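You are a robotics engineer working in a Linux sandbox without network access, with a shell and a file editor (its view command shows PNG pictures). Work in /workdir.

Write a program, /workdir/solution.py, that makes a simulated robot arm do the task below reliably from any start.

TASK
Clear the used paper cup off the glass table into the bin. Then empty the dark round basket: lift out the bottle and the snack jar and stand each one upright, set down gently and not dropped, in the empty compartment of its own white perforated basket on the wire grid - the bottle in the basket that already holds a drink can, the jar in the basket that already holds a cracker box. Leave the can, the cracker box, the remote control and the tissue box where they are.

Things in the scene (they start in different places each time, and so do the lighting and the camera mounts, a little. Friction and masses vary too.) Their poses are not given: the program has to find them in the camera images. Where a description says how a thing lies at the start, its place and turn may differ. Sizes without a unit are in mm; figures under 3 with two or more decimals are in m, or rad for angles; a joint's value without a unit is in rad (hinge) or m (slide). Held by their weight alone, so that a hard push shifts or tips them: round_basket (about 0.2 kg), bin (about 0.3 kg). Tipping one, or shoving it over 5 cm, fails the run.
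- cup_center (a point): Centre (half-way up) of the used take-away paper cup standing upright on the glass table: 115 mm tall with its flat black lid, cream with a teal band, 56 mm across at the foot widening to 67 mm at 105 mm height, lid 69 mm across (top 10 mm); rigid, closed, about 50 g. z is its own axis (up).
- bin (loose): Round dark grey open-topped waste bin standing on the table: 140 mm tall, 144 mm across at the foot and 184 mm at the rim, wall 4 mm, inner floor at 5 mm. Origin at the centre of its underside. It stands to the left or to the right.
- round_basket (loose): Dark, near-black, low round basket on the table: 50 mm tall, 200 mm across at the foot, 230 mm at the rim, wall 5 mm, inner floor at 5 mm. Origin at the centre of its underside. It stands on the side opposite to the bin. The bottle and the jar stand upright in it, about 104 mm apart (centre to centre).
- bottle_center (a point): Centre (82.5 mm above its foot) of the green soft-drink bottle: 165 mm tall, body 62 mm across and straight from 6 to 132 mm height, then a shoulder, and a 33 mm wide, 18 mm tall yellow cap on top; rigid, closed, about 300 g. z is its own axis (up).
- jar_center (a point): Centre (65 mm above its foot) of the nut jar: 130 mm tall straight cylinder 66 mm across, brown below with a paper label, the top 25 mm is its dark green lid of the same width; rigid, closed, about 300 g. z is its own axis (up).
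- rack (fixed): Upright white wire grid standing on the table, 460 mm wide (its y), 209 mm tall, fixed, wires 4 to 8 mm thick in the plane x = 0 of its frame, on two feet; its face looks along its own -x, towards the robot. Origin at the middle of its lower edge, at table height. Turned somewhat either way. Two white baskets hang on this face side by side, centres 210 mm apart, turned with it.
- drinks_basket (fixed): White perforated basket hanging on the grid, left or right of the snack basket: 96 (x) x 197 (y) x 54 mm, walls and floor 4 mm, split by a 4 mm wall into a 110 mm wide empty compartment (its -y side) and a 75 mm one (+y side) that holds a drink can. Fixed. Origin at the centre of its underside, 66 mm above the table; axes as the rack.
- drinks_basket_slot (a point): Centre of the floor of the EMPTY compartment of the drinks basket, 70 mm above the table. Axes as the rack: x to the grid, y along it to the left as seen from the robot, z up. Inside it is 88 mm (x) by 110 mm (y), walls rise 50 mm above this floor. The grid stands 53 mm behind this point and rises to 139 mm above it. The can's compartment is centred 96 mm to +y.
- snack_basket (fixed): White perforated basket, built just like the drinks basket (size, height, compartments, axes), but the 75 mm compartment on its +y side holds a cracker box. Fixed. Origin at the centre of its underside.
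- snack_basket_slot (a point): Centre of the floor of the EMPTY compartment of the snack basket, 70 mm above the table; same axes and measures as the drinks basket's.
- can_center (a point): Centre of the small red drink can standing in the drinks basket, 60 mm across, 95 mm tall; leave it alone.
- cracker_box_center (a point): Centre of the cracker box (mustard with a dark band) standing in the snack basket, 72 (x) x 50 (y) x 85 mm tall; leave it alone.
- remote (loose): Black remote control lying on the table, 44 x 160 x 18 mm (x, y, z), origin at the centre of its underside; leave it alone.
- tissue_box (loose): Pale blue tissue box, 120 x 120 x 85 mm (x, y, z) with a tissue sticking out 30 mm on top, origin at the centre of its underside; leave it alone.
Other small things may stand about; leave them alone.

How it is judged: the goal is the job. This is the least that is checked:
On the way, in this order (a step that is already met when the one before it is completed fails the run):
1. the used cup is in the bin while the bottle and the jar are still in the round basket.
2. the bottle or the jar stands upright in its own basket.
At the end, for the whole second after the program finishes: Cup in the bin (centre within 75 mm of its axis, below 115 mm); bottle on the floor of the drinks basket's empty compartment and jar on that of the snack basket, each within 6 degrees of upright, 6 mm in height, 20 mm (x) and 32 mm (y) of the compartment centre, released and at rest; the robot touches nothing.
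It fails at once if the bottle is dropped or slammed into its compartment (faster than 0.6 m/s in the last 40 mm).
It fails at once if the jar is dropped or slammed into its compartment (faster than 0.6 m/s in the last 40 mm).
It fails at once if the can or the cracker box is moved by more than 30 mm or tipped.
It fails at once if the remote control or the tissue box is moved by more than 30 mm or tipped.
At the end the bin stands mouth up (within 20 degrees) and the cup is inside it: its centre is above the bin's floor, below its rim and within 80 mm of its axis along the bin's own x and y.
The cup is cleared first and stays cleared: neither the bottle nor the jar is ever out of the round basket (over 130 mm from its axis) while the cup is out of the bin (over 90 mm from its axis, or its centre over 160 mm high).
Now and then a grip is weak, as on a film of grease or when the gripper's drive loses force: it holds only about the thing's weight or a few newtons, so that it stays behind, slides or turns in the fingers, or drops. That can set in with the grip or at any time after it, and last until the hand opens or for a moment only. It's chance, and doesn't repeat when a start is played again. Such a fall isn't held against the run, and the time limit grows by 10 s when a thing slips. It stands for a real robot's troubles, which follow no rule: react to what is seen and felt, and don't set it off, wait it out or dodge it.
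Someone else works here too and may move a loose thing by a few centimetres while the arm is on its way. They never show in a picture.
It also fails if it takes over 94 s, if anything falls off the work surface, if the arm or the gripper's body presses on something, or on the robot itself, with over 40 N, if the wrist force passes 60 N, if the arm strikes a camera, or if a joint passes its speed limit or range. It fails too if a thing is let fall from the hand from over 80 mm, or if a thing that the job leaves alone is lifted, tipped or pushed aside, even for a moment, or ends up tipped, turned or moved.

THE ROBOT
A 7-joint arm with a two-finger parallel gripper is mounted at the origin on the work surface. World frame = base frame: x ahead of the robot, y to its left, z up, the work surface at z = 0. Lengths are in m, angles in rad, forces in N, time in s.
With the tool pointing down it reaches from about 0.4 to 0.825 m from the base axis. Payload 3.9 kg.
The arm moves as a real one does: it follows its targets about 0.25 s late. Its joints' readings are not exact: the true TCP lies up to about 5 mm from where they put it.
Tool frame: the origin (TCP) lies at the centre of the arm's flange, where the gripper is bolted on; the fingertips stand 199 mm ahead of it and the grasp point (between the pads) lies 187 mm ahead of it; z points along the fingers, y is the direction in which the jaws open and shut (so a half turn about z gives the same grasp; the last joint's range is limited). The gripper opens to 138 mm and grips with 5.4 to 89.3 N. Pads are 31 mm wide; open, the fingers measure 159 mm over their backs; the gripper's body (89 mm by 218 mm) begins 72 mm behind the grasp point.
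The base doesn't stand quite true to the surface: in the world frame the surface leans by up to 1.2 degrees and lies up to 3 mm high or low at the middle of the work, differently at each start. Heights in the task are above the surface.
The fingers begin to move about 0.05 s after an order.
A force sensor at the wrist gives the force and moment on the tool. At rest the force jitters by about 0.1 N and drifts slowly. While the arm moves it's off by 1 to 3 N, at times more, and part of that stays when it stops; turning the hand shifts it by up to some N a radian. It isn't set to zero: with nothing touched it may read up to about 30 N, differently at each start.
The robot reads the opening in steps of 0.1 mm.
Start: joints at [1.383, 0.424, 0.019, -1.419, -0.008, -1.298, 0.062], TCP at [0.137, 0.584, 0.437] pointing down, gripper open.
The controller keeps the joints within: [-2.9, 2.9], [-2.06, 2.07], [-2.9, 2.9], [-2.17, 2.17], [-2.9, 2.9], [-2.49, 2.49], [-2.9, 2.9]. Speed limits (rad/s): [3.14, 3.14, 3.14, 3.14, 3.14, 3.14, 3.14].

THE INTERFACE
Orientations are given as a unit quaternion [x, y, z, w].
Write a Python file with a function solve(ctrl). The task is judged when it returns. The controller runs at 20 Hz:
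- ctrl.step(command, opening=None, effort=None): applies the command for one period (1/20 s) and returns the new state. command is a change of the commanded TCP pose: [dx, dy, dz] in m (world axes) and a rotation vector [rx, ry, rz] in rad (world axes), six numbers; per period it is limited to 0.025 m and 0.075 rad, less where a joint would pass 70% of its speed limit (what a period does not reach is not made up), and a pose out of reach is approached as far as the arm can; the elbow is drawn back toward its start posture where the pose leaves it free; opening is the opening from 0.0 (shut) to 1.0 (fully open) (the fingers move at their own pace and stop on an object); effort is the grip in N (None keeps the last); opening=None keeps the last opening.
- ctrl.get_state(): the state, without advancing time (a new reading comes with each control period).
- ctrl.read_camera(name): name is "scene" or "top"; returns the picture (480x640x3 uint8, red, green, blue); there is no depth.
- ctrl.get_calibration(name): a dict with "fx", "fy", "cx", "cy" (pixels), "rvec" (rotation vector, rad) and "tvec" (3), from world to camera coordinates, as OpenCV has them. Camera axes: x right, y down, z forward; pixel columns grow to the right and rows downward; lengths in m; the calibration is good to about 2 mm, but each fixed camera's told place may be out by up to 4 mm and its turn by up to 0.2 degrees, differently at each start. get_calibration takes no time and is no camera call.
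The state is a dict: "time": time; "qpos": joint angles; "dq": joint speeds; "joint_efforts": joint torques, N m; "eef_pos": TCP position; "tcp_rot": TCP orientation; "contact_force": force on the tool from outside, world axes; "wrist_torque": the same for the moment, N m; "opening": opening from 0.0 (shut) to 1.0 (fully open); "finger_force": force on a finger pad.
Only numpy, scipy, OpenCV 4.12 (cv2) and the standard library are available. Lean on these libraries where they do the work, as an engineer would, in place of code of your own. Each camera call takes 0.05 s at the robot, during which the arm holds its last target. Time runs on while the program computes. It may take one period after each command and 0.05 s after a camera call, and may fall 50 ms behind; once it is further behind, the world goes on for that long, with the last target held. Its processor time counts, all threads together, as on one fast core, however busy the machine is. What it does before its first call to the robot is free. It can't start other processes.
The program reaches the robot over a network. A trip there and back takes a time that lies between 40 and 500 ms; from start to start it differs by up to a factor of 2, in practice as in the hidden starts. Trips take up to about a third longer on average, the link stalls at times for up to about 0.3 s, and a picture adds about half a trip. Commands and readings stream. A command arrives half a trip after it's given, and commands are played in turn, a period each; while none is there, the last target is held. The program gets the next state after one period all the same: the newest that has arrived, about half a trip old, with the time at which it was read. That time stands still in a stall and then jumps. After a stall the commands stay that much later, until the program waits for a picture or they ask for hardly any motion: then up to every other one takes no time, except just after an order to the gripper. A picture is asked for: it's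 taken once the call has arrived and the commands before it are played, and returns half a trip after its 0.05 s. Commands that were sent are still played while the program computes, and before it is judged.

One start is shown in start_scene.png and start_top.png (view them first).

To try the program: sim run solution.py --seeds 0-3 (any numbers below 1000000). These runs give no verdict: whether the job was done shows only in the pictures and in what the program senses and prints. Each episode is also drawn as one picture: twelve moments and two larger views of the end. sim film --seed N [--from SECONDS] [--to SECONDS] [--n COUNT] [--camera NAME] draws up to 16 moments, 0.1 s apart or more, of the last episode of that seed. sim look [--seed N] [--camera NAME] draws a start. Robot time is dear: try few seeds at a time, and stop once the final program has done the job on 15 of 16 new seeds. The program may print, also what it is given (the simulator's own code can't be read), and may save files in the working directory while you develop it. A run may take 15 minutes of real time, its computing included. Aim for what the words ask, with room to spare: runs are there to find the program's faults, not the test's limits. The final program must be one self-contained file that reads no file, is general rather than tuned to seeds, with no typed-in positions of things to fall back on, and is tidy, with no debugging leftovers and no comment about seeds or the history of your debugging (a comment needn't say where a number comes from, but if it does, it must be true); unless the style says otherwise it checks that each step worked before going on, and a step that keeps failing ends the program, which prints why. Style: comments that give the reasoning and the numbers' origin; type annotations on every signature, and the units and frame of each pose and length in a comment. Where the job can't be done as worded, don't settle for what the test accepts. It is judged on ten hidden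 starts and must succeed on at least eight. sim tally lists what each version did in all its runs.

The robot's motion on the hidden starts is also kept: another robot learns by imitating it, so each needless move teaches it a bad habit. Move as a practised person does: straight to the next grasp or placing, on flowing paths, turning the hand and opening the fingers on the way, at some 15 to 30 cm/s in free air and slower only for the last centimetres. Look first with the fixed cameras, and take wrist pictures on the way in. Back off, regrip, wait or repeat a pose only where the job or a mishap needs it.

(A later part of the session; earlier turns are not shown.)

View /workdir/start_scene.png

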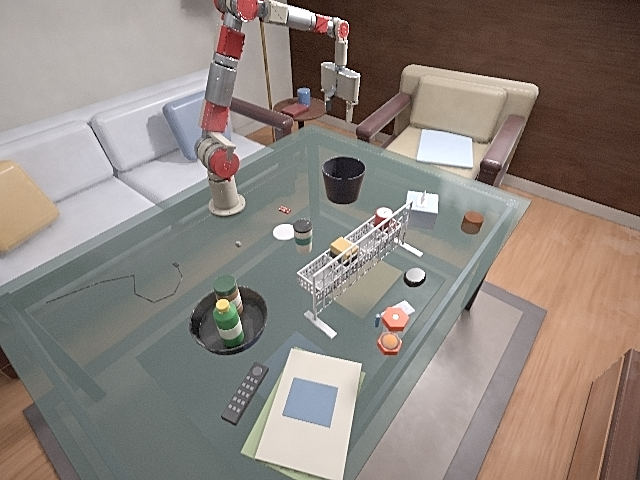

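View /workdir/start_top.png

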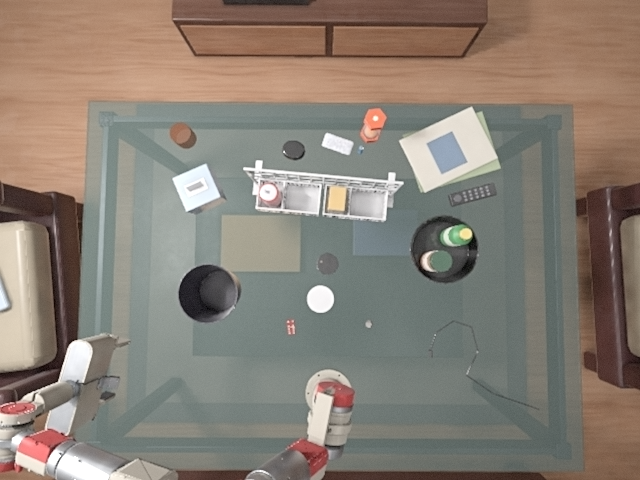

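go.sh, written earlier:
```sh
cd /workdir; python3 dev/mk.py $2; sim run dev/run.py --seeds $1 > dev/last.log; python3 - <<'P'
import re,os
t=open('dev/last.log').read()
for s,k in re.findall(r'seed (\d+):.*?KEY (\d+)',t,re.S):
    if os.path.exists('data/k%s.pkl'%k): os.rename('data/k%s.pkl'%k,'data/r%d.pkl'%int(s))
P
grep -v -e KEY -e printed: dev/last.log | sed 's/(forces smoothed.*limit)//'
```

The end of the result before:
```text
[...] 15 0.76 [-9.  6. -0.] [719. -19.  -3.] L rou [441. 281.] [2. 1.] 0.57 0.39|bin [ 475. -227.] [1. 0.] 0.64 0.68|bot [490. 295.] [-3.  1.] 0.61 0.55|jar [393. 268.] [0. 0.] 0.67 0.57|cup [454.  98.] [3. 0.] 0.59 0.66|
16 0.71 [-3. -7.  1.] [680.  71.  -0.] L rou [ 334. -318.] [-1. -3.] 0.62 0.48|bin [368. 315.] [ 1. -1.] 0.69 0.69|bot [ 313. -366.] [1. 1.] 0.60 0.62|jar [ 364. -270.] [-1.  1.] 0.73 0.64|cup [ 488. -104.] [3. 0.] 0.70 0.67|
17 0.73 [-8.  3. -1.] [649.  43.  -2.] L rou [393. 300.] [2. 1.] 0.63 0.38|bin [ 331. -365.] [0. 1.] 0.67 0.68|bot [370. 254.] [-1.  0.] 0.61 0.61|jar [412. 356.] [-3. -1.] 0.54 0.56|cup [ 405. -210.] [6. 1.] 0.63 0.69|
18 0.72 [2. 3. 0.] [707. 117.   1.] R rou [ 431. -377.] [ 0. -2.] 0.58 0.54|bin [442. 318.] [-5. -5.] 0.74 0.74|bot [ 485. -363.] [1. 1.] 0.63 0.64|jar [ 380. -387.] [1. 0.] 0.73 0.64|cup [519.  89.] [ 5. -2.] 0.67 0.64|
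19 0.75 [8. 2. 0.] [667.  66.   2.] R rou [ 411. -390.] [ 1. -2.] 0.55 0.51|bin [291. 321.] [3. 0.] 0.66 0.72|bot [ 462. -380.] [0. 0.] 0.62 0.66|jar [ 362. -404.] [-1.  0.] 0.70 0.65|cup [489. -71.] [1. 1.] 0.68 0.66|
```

```bash
cd /workdir; time bash dev/go.sh 0-3
```

```text
seed 0: ran (49.64 s, 0.92 s of it while the program computed)
  peaks : {'wrist_N': 20.51, 'joint_speed': 0.21}
    6.9 s, cup: the hand did not get down to it
       load 0.55 [33.7 -4.7 34.7]
       touch -1.0
       confirm cup 0.57 [ 0.  -2.7  0. ]
       load 0.44 [-12.7  -0.4   4. ]
       touch 0.7
       confirm cup 0.55 [ 0. -2.  0.]
       confirm bottle 0.4 [ 3.3 -2.   0. ]
       load 0.37 [-13.3  -0.4   5.4]
       touch -1.9
       confirm cup 0.58 [ 0.7 -2.7  0. ]
       confirm bottle 0.38 [ 3.3 -2.7  0. ]
       confirm jar 0.45 [ 1.4 -4.   0. ]
    Done.
    T 44.1
       final cup 0.75 [-1.9  3.4]   final bottle 0.56 [ 3.3 -0.8]   final jar 0.63 [-0.9 -6.6]
seed 1: ran (52.68 s, 2.27 s of it while the program computed)
  peaks : {'wrist_N': 28.68, 'joint_speed': 0.21}
    6.1 s, cup: the hand did not get down to it
       load 0.44 [ 6.1  2.9 -9.3]
       touch 1.9
    19.5 s, bottle: the hand bumped into something
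       confirm cup 0.45 [0.7 8.  0. ]
       load 0.41 [-14.5  -2.1  -2. ]
       touch 1.0
       confirm cup 0.45 [0.7 8.  0. ]
       confirm bottle 0.44 [3.3 2.  0. ]
       load 0.29 [-20.5  -3.   -6.7]
       touch 3.9
       confirm cup 0.0 [-24.  -29.4   0. ]
       confirm bottle 0.43 [4. 2. 0.]
       confirm jar 0.52 [-2.  4.  0.]
    Done.
    T 47.0
       final cup 0.72 [4.2 1.4]   final bottle 0.61 [7.5 0.9]   final jar 0.61 [ 3.  -2.5]
seed 2: ran (40.58 s, 0.68 s of it while the program computed)
  peaks : {'wrist_N': 24.88, 'joint_speed': 0.22}; upsets: ['cup was moved 19 mm at 3.8 s']
       track cup True [17. -8.  0.] 0.58
       load 0.39 [-19.6   8.7 -22.7]
       touch -0.8
       confirm cup 0.48 [ 4.7 -4.7  0. ]
       load 0.49 [-11.3   0.6  -2. ]
       touch 5.5
       confirm cup 0.46 [ 4. -4.  0.]
       confirm bottle 0.45 [ 0.7 -1.4  0. ]
       load 0.37 [-24.    1.4  -2.6]
       touch 4.8
       confirm cup 0.5 [ 5.4 -4.7  0. ]
       confirm bottle 0.44 [ 0.7 -0.7  0. ]
       confirm jar 0.52 [ 0.7 -5.3  0. ]
    Done.
    T 34.9
       final cup 0.67 [0.9 6.7]   final bottle 0.57 [ 3.4 -1.8]   final jar 0.64 [-2.7  0.5]
seed 3: ran (37.78 s, 0.72 s of it while the program computed)
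  peaks : {'wrist_N': 22.99, 'joint_speed': 0.21}; upsets: ['cup was moved 25 mm at 3.4 s']
       track cup True [-9. 22.  0.] 0.67
       load 0.53 [ -5.   -1.6 -16.7]
       touch -1.8
       confirm cup 0.46 [  2.7 -12.    0. ]
       load 0.43 [-17.9  -2.1  -6.7]
       touch 2.4
       confirm cup 0.47 [  2.7 -12.    0. ]
       confirm bottle 0.53 [-2.7 -3.3  0. ]
       load 0.41 [-16.6  -2.   -6. ]
       touch 4.6
       confirm cup 0.46 [  2.7 -12.    0. ]
       confirm bottle 0.51 [-3.3 -4.   0. ]
       confirm jar 0.46 [ 1.3 -6.   0. ]
    Done.
    T 32.6
       final cup 0.82 [-2.1 -6.5]   final bottle 0.54 [-0.6 -4.7]   final jar 0.63 [ 5.5 -4.7]
seed 0 drawn, picture: /workdir/pics/film_27_0.png
seed 1 drawn, picture: /workdir/pics/film_27_1.png
seed 2 drawn, picture: /workdir/pics/film_27_2.png
seed 3 drawn, picture: /workdir/pics/film_27_3.png
4 run

real	1m39.649s
user	0m0.123s
sys	0m0.050s
```

```bash
cd /workdir; cat > dev/lg.py <<'E'
import pickle,numpy as np,sys
from scipy.spatial.transform import Rotation as R
d=pickle.load(open(f'/workdir/data/r{sys.argv[1]}.pkl','rb'));a,b=float(sys.argv[2]),float(sys.argv[3]);k=int(sys.argv[4]) if len(sys.argv)>4 else 1
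g=lambda s:s['eef_pos']+R.from_quat(s['tcp_rot']).apply([0,0,.187])
for i,(c,o,s,p) in enumerate(d['L']):
    for n,im,st,j in d['P']:
        if j==i and a<=st['time']<=b: print('PIC',n,'%.2f'%st['time'],(g(st)*1e3).round(1))
    if a<=s['time']<=b and i%k==0: print(i,'%.2f'%s['time'],(p*1e3).round(0),(g(s)*1e3).round(1),s['contact_force'].round(1),s['wrist_torque'].round(2),round(o*138),round(s['opening']*138,1),round(s['finger_force'],1),np.abs(s['dq']).max().round(2))
E
python3 dev/lg.py 0 0 7.2 3; python3 dev/lg.py 1 18.3 20; python3 dev/lg.py 3 6 12 2
```

View /workdir/pics/film_27_1.png

```text
PIC top 0.20 [130.5 586.9 243.8]
PIC scene 0.57 [130.5 587.  243.9]
0 1.07 [131. 587. 244.] [130.5 587.  243.9] [  7.1  13.8 -23.6] [ 0.37 -0.45 -0.14] 138 138.0 0.0 0.0
3 1.22 [134. 580. 243.] [130.5 587.  243.9] [  7.3  13.8 -23.7] [ 0.38 -0.46 -0.15] 105 138.0 0.0 0.0
6 1.36 [146. 560. 242.] [130.5 587.  243.9] [  7.2  13.8 -23.6] [ 0.37 -0.44 -0.15] 105 130.5 0.0 0.0
9 1.50 [165. 528. 240.] [131.8 586.1 246.4] [  5.3  16.8 -23.2] [ 0.57 -0.24 -0.16] 105 107.1 0.0 0.13
12 1.68 [186. 492. 238.] [147.8 565.4 248.2] [  6.4  14.2 -23.6] [ 0.41 -0.38 -0.15] 105 105.1 0.0 0.35
15 1.83 [207. 456. 236.] [166.5 536.3 247.7] [  6.8  14.8 -23.4] [ 0.4  -0.39 -0.14] 105 105.1 0.0 0.44
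18 1.98 [228. 420. 233.] [185.7 504.9 246.4] [  7.2  13.4 -23.4] [ 0.39 -0.42 -0.14] 105 105.1 0.0 0.43
21 2.12 [249. 384. 231.] [206.7 469.8 244.6] [  6.2  14.4 -23.3] [ 0.35 -0.41 -0.14] 105 105.1 0.0 0.4
24 2.27 [270. 348. 229.] [227.9 434.  242.6] [  8.2  14.7 -22.8] [ 0.35 -0.39 -0.14] 105 105.1 0.0 0.35
27 2.42 [291. 313. 227.] [249.1 398.  240.6] [  7.6  14.1 -24.4] [ 0.33 -0.4  -0.14] 105 105.1 0.0 0.3
30 2.57 [315. 279. 225.] [268.7 363.2 237.9] [  7.7  13.5 -22.9] [ 0.31 -0.4  -0.13] 105 105.1 0.0 0.3
33 2.73 [340. 246. 222.] [291.1 324.9 235.3] [  8.5  14.6 -25.2] [ 0.28 -0.36 -0.14] 105 105.1 0.0 0.35
36 2.88 [363. 211. 220.] [314.1 290.3 233.1] [  8.3  12.9 -23.5] [ 0.28 -0.37 -0.13] 105 105.1 0.0 0.4
39 3.02 [382. 174. 216.] [338.4 256.7 231.7] [  8.   11.9 -21.4] [ 0.26 -0.37 -0.12] 105 105.1 0.0 0.44
42 3.18 [398. 136. 212.] [362.8 220.1 230.6] [  8.2  12.7 -24. ] [ 0.23 -0.35 -0.11] 105 105.1 0.0 0.47
45 3.33 [415.  99. 208.] [381.8 185.7 227.7] [  9.9  11.7 -24. ] [ 0.23 -0.33 -0.1 ] 105 105.1 0.0 0.49
48 3.48 [436.  63. 205.] [399.  147.9 223.9] [  8.6  13.5 -24. ] [ 0.23 -0.31 -0.08] 105 105.1 0.0 0.52
51 3.63 [457.  27. 201.] [412.6 106.8 216.6] [  7.3  12.4 -26.1] [ 0.19 -0.3  -0.09] 105 105.1 0.0 0.57
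54 3.78 [478.  -9. 197.] [430.3  70.8 212.6] [  8.7  12.4 -22.3] [ 0.21 -0.3  -0.08] 105 105.1 0.0 0.6
57 3.92 [499. -45. 193.] [449.7  37.6 209.2] [  7.7  13.1 -24.1] [ 0.22 -0.25 -0.06] 105 105.1 0.0 0.62
60 4.05 [518. -77. 190.] [467.6   7.9 206.3] [  8.9  12.9 -23.2] [ 0.25 -0.27 -0.07] 105 105.1 0.0 0.63
63 4.22 [529. -97. 188.] [491.7 -36.6 202.6] [  9.   10.6 -22.9] [ 0.17 -0.26 -0.05] 105 105.1 0.0 0.63
PIC scene 4.63 [ 529.4 -108.   195.6]
66 4.67 [ 533. -104.  187.] [ 531.4 -108.6  195.3] [  8.8  11.4 -24.1] [ 0.2  -0.24 -0.04] 105 105.1 0.0 0.13
69 4.83 [ 533. -104.  180.] [ 536.4 -109.1  194.2] [  8.8  12.2 -24. ] [ 0.2  -0.24 -0.04] 105 105.1 0.0 0.04
72 4.97 [ 533. -104.  162.] [ 538.1 -107.5  193. ] [  8.5  12.  -23.4] [ 0.17 -0.22 -0.04] 105 105.1 0.0 0.06
75 5.12 [ 533. -104.  143.] [ 541.5 -103.6  189.6] [  7.9  12.1 -22.5] [ 0.17 -0.23 -0.04] 105 105.1 0.0 0.24
78 5.27 [ 533. -104.  124.] [ 542.6 -106.5  175.2] [  9.2  10.7 -23.1] [ 0.17 -0.22 -0.04] 105 105.1 0.0 0.17
81 5.42 [ 533. -104.  106.] [ 539.8 -107.6  155.7] [  8.5  12.2 -23.7] [ 0.19 -0.27 -0.05] 105 105.1 0.0 0.3
84 5.57 [ 533. -104.   94.] [ 539.5 -108.6  138.1] [  8.1  11.6 -22.8] [ 0.22 -0.24 -0.04] 105 105.1 0.0 0.29
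87 5.71 [ 533. -104.   93.] [ 539.4 -108.9  120.6] [  9.3  11.1 -23.1] [ 0.2  -0.25 -0.05] 105 105.1 0.0 0.26
90 5.88 [ 533. -104.   93.] [ 539.1 -108.9  105.7] [  8.9  11.7 -23.3] [ 0.21 -0.24 -0.05] 105 105.1 0.0 0.12
93 6.03 [ 533. -104.   93.] [ 539.3 -109.   101.3] [  8.7  12.5 -23.6] [ 0.21 -0.23 -0.04] 105 105.1 0.0 0.08
96 6.17 [ 533. -104.   93.] [ 539.2 -108.9   99.4] [  8.5  12.4 -23.2] [ 0.24 -0.24 -0.05] 105 105.1 0.0 0.07
99 6.33 [ 533. -104.   93.] [ 538.9 -108.8   98. ] [  8.5  12.3 -23.2] [ 0.23 -0.23 -0.04] 105 105.1 0.0 0.06
102 6.48 [ 533. -104.   93.] [ 538.6 -108.8   96.6] [  8.5  12.3 -23.3] [ 0.21 -0.24 -0.06] 105 105.1 0.0 0.06
105 6.62 [ 533. -104.   93.] [ 538.5 -108.8   96.6] [  8.4  12.4 -23.3] [ 0.23 -0.24 -0.06] 105 105.1 0.0 0.06
108 6.77 [ 533. -104.   93.] [ 538.9 -108.8   97.9] [  8.5  12.4 -23.6] [ 0.23 -0.23 -0.04] 105 105.1 0.0 0.06
111 6.92 [ 533. -104.  113.] [ 539.1 -108.8   98.7] [  8.3  12.7 -23.4] [ 0.22 -0.22 -0.04] 105 105.1 0.0 0.05
114 7.08 [ 533. -104.  113.] [ 539.3 -108.8   99.6] [  8.6  12.5 -24.3] [ 0.21 -0.23 -0.03] 105 105.1 0.0 0.05
312 18.30 [358. 281. 106.] [358.6 280.9 120.5] [  1.3 -12.8  -7. ] [-0.1   0.12 -0.21] 0 67.8 20.0 0.14
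313 18.36 [358. 281. 106.] [358.5 280.9 117.5] [  0.8 -13.2  -6.7] [-0.09  0.12 -0.22] 0 67.8 20.0 0.12
314 18.40 [358. 281. 105.] [358.5 280.9 115.7] [  1.3 -13.4  -7. ] [-0.1   0.12 -0.22] 0 67.8 20.0 0.11
315 18.44 [358. 281. 104.] [358.5 280.9 114. ] [  0.5 -12.9  -6.6] [-0.1   0.13 -0.22] 0 67.8 20.0 0.1
316 18.50 [358. 281. 103.] [358.5 280.9 112. ] [  0.3 -13.   -6.6] [-0.1   0.11 -0.22] 0 67.8 20.0 0.08
317 18.56 [358. 281. 103.] [358.5 280.9 110.2] [  0.5 -13.4  -6.9] [-0.1   0.12 -0.23] 0 67.8 20.0 0.07
318 18.61 [358. 281. 102.] [358.5 280.9 109. ] [  1.  -12.8  -6.9] [-0.1   0.12 -0.21] 0 67.8 20.0 0.06
319 18.65 [358. 281. 101.] [358.6 280.9 108. ] [  1.  -13.1  -7. ] [-0.1   0.12 -0.23] 0 67.8 20.0 0.05
320 18.70 [358. 281. 100.] [358.6 280.9 107. ] [  1.1 -13.4  -6.7] [-0.1   0.11 -0.22] 0 67.8 20.0 0.05
321 18.76 [358. 281. 100.] [358.6 280.9 105.9] [  1.1 -13.3  -6.8] [-0.1   0.12 -0.23] 0 67.8 20.0 0.04
322 18.80 [358. 281.  99.] [358.6 280.9 105.2] [  1.1 -13.2  -7. ] [-0.09  0.12 -0.23] 0 67.8 20.0 0.04
323 18.85 [358. 281.  98.] [358.6 280.9 104.4] [  1.2 -13.   -6.7] [-0.1   0.12 -0.22] 0 67.8 20.0 0.04
324 18.90 [358. 281.  97.] [358.6 280.9 103.6] [  0.9 -13.7  -6.5] [-0.11  0.11 -0.23] 0 67.8 20.0 0.04
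325 18.96 [358. 281.  97.] [358.6 280.9 102.7] [  1.  -13.6  -6.8] [-0.11  0.11 -0.22] 0 67.8 20.0 0.04
326 18.99 [358. 281.  96.] [358.5 280.9 102.2] [  0.8 -13.4  -6.8] [-0.1   0.11 -0.23] 0 67.8 20.0 0.04
327 19.05 [358. 281.  95.] [358.5 280.9 101.3] [  0.8 -13.4  -7.1] [-0.1   0.11 -0.23] 0 67.8 20.0 0.04
328 19.11 [358. 281.  94.] [358.5 280.9 100.4] [  0.8 -13.6  -7.1] [-0.1   0.11 -0.23] 0 67.8 20.0 0.04
329 19.15 [358. 281.  94.] [358.5 280.9  99.8] [  0.7 -13.8  -7.2] [-0.1   0.11 -0.22] 0 67.8 20.0 0.04
330 19.20 [358. 281.  93.] [358.9 281.   99.6] [  0.4 -13.9  -1.6] [-0.12  0.21 -0.22] 0 67.8 20.0 0.03
331 19.26 [358. 281.  92.] [359.1 281.1  99.5] [ -1.  -14.8   5.8] [-0.21  0.52 -0.23] 0 67.8 20.0 0.03
332 19.31 [358. 281. 100.] [359.4 281.2  99.5] [ -1.7 -15.   10.9] [-0.27  0.68 -0.22] 87 67.8 20.0 0.03
333 19.36 [358. 281. 100.] [359.6 281.3  99.5] [ -2.7 -15.3  15.5] [-0.33  0.84 -0.23] 87 67.8 20.0 0.03
334 19.41 [358. 281. 100.] [359.8 281.4  99.5] [ -3.5 -16.   20.3] [-0.42  1.   -0.22] 87 67.8 20.0 0.03
335 19.46 [358. 281. 100.] [360.1 281.5  99.5] [ -3.9 -16.1  23.8] [-0.46  1.07 -0.23] 87 67.8 20.0 0.02
336 19.51 [358. 281. 101.] [360.9 282.5  97.4] [  1.4 -12.6  -8.2] [-0.06  0.07 -0.21] 87 71.0 0.0 0.23
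337 19.56 [358. 281. 103.] [360.4 282.4  96.5] [  0.9 -13.2  -9.4] [-0.08  0.13 -0.23] 98 80.0 0.0 0.06
338 19.61 [358. 281. 103.] [359.6 281.7  97.7] [  0.6 -12.8  -3. ] [-0.07  0.12 -0.21] 98 84.6 0.0 0.03
339 19.66 [358. 281. 103.] [358.3 280.8  96.4] [ -0.4 -12.9  -8.8] [-0.07  0.14 -0.23] 98 86.1 0.0 0.14
340 19.71 [358. 281. 103.] [357.2 279.6  97.5] [  0.4 -14.   -4.4] [-0.11  0.11 -0.22] 98 86.7 0.0 0.13
341 19.76 [358. 281. 103.] [356.3 278.7  96.8] [  1.3 -13.4  -7.6] [-0.1   0.11 -0.23] 98 90.0 0.0 0.03
342 19.80 [358. 281. 103.] [355.5 278.1  97. ] [  1.4 -13.9  -7.3] [-0.1   0.12 -0.22] 98 94.7 0.0 0.12
343 19.84 [358. 281. 103.] [355.3 277.9  97.7] [  1.  -13.4  -6.2] [-0.08  0.09 -0.23] 98 96.6 0.0 0.02
344 19.91 [358. 281. 103.] [355.  277.6  98.3] [  0.9 -13.2  -7. ] [-0.11  0.12 -0.23] 98 97.7 0.0 0.09
345 19.95 [358. 281. 103.] [355.3 277.8  99.2] [  0.7 -13.4  -6.8] [-0.11  0.12 -0.23] 98 97.9 0.0 0.04
346 20.00 [355. 278.  99.] [356.1 278.6 100.3] [  0.8 -13.1  -6.5] [-0.09  0.1  -0.21] 98 98.0 0.0 0.04
92 6.00 [483. -20.  92.] [482.5 -23.1  92.1] [ 6.3 -0.2  0.5] [ 0.03 -0.11  0.  ] 0 81.9 0.0 0.05
94 6.10 [483. -20.  92.] [482.6 -22.8  91.7] [ 6.5 -0.4  3.5] [ 0.04 -0.03  0.01] 0 67.8 20.0 0.05
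96 6.21 [483. -20.  93.] [482.5 -22.8  91.7] [ 6.5 -0.6  9. ] [ 0.12 -0.03 -0.01] 0 67.8 20.0 0.05
98 6.30 [483. -20. 100.] [482.5 -22.8  91.6] [ 6.6 -0.4 12.6] [ 0.18 -0.02 -0.01] 0 67.8 20.0 0.05
100 6.40 [483. -20. 114.] [482.5 -22.8  91.6] [ 6.9 -0.4 11.2] [ 0.14 -0.08 -0.01] 0 67.8 20.0 0.04
102 6.49 [482. -19. 134.] [482.5 -22.8  91.7] [ 6.6 -0.6  2.7] [-0.01 -0.1   0.01] 0 67.8 20.0 0.05
104 6.61 [481. -15. 161.] [480.  -22.5  95.6] [ 7.5 -0.2  0.1] [ 0.   -0.15 -0.  ] 0 67.8 20.0 0.23
106 6.71 [480.  -9. 188.] [475.1 -22.3 106.2] [ 5.5  0.5 -1.8] [-0.01 -0.06  0.01] 0 67.8 20.0 0.42
108 6.80 [479.  -3. 215.] [476.3 -22.3 122.5] [ 6.6 -0.6 -2. ] [-0.01 -0.09 -0.01] 0 67.8 20.0 0.35
110 6.91 [477.   3. 241.] [477.6 -20.7 146.7] [ 7.4 -1.4 -0.8] [-0.05 -0.1   0.  ] 0 67.8 20.0 0.58
112 7.01 [476.   9. 259.] [477.1 -15.9 171.5] [ 8.2 -0.9 -1.1] [-0.03 -0.14 -0.  ] 0 67.8 20.0 0.61
114 7.10 [474.  17. 270.] [476.4 -11.1 195.4] [ 8.  -0.2 -0.8] [-0.02 -0.12  0.  ] 0 67.8 20.0 0.61
116 7.20 [470.  31. 275.] [475.5  -5.6 220.1] [ 6.9 -1.2 -0.1] [-0.01 -0.15  0.  ] 0 67.8 20.0 0.54
118 7.29 [465.  52. 276.] [ 4.742e+02 -1.000e-01  2.390e+02] [ 6.4 -1.4  0.1] [-0.04 -0.13 -0.01] 0 67.8 20.0 0.42
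120 7.32 [459.  79. 276.] [473.8   1.6 243.3] [ 6.3 -1.3  0.6] [-0.04 -0.13  0.  ] 0 67.8 20.0 0.39
122 7.49 [453. 106. 276.] [469.9  19.5 263.9] [ 7.8 -1.9  0.6] [-0.11 -0.13 -0.01] 0 67.8 20.0 0.2
124 7.59 [447. 129. 276.] [467.5  35.6 269.9] [ 6.8 -0.4  0. ] [ 0.   -0.15 -0.01] 0 67.8 20.0 0.22
126 7.71 [443. 146. 276.] [464.9  54.1 274.1] [ 7.1 -3.1 -0.4] [-0.2  -0.16 -0.  ] 0 67.8 20.0 0.28
128 7.80 [440. 156. 276.] [462.5  74.9 277.2] [ 5.9 -4.   0.6] [-0.07 -0.13 -0.  ] 0 67.8 20.0 0.32
PIC scene 8.21 [443.  150.3 277.1]
130 8.25 [440. 160. 276.] [442.2 152.3 276.9] [ 6.2  0.3 -0.6] [ 0.05 -0.1  -0.02] 0 67.8 20.0 0.09
132 8.35 [440. 160. 272.] [441.1 154.7 276.6] [ 6.9 -0.6 -0.2] [ 0.02 -0.11 -0.  ] 0 67.8 20.0 0.04
134 8.45 [440. 160. 262.] [440.6 155.8 276.4] [ 6.8 -0.8 -0.3] [ 0.01 -0.1  -0.02] 0 67.8 20.0 0.02
136 8.54 [440. 160. 246.] [439.8 155.9 275.7] [ 6.8 -0.8 -0.2] [ 0.   -0.1  -0.01] 0 67.8 20.0 0.04
138 8.64 [440. 160. 230.] [439.7 156.2 272.9] [ 6.8 -0.1 -0.1] [-0.   -0.12  0.01] 0 67.8 20.0 0.15
140 8.75 [440. 160. 214.] [440.1 156.8 265.5] [ 6.5 -0.1  0.3] [ 0.   -0.13 -0.  ] 0 67.8 20.0 0.28
142 8.84 [440. 160. 198.] [440.  157.4 253.7] [ 6.  -0.2 -0.2] [-0.02 -0.1  -0.01] 0 67.8 20.0 0.33
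144 8.95 [440. 160. 183.] [440.1 158.  238.1] [ 7.4 -0.6 -0.1] [ 0.   -0.12 -0.02] 0 67.8 20.0 0.37
146 9.05 [440. 160. 171.] [440.1 158.5 222.9] [ 7.2  0.2 -1.2] [-0.02 -0.1   0.  ] 0 67.8 20.0 0.36
148 9.14 [440. 160. 162.] [440.1 158.6 209.6] [ 7.4 -1.  -0.3] [-0.01 -0.11 -0.01] 0 67.8 20.0 0.36
150 9.26 [440. 160. 156.] [440.1 158.4 193. ] [ 6.2 -0.5 -0.6] [ 0.   -0.11 -0.02] 0 67.8 20.0 0.33
152 9.35 [440. 160. 150.] [440.2 158.2 181.6] [ 6.2 -0.6 -0.5] [ 0.   -0.11 -0.01] 0 67.8 20.0 0.28
154 9.46 [440. 160. 144.] [440.2 157.8 170.4] [ 6.5 -0.9 -0.4] [-0.01 -0.11 -0.01] 0 67.8 20.0 0.22
156 9.56 [440. 160. 138.] [440.4 157.1 162. ] [ 6.9 -1.4  0.4] [-0.   -0.13 -0.01] 0 67.8 20.0 0.19
158 9.65 [440. 160. 132.] [440.5 156.4 155.4] [ 6.4 -0.7 -0.4] [-0.02 -0.1  -0.01] 0 67.8 20.0 0.17
160 9.73 [440. 160. 126.] [440.7 155.7 149.9] [ 6.9 -1.1 -0. ] [-0.01 -0.12 -0.03] 0 67.8 20.0 0.16
162 9.84 [440. 160. 120.] [441.  154.8 143. ] [ 6.7 -1.  -0.3] [-0.02 -0.12 -0.01] 0 67.8 20.0 0.16
164 9.95 [440. 160. 115.] [440.6 155.8 136.3] [ 6.9 -0.5  0.2] [ 0.02 -0.13 -0.01] 0 67.8 20.0 0.15
166 10.03 [440. 160. 111.] [440.3 156.6 131.3] [ 6.5  0.2 -0.8] [-0.   -0.12 -0.01] 0 67.8 20.0 0.15
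168 10.15 [440. 160. 109.] [440.1 157.  124.3] [ 6.6 -0.7 -0.4] [-0.01 -0.13 -0.02] 0 67.8 20.0 0.14
170 10.24 [440. 160. 107.] [440.  157.1 119.4] [ 7.1 -1.5 -0.6] [ 0.   -0.11 -0.  ] 0 67.8 20.0 0.12
172 10.35 [440. 160. 105.] [439.9 157.3 114.6] [ 6.3 -0.7 -0.7] [-0.  -0.1 -0. ] 0 67.8 20.0 0.1
174 10.45 [440. 160. 104.] [439.9 157.3 111.3] [ 5.9 -0.5 -0.6] [ 0.   -0.1  -0.02] 0 67.8 20.0 0.07
176 10.55 [440. 160. 102.] [439.9 157.3 108.9] [ 6.6 -0.3 -0.2] [-0.01 -0.12 -0.02] 0 67.8 20.0 0.06
178 10.64 [440. 160. 101.] [439.9 157.3 107. ] [ 6.4 -0.6 -0.7] [-0.01 -0.11 -0.01] 0 67.8 20.0 0.05
180 10.75 [440. 160.  99.] [439.9 157.3 105.2] [ 7.1 -0.5 -0.8] [-0.01 -0.13 -0.02] 0 67.8 20.0 0.04
182 10.86 [440. 160.  98.] [439.9 157.3 103.4] [ 6.9 -0.3 -0.2] [-0.01 -0.12 -0.01] 0 67.8 20.0 0.04
184 10.96 [440. 160.  96.] [439.9 157.2 101.9] [ 6.5 -0.4 -0.2] [ 0.   -0.11 -0.01] 0 67.8 20.0 0.04
186 11.05 [440. 160.  95.] [439.9 157.2 100.5] [ 6.6 -0.6 -0.1] [-0.01 -0.13 -0.01] 0 67.8 20.0 0.04
188 11.08 [440. 160.  93.] [439.9 157.2 100. ] [ 6.9 -0.3 -0.7] [-0.01 -0.12 -0.01] 0 67.8 20.0 0.04
190 11.25 [440. 160.  92.] [439.9 157.2  97.5] [ 6.4 -0.4 -0.4] [-0.   -0.13 -0.03] 0 67.8 20.0 0.04
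192 11.36 [440. 160.  90.] [440.  157.3  96.9] [5.8 0.2 8.5] [ 0.05 -0.02 -0.01] 0 67.8 20.0 0.04
194 11.45 [440. 160.  97.] [440.  157.5  96.8] [ 6.1 -0.1 13.4] [-0.21 -0.06 -0.02] 87 67.8 20.0 0.02
196 11.54 [440. 160.  97.] [440.1 157.5  96.7] [ 3.7 -0.9 21.9] [-0.3   0.41 -0.03] 87 67.8 20.0 0.01
198 11.65 [440. 160. 100.] [440.7 158.4  94.1] [ 9.  -0.1 -3.6] [ 0.08 -0.28 -0.  ] 87 73.8 0.0 0.13
200 11.76 [440. 160. 111.] [439.3 157.6  94.1] [ 6.5 -0.8 -0.8] [-0.03 -0.1  -0.01] 87 85.5 0.0 0.12
202 11.82 [440. 160. 128.] [439.6 157.4  94.6] [ 7.3 -0.8  0.6] [-0.02 -0.18 -0.01] 87 86.7 0.0 0.07
204 11.94 [440. 160. 151.] [436.3 155.5  94.6] [ 6.5  0.1 -0.5] [-0.01 -0.04 -0.01] 87 86.9 0.0 0.12
```

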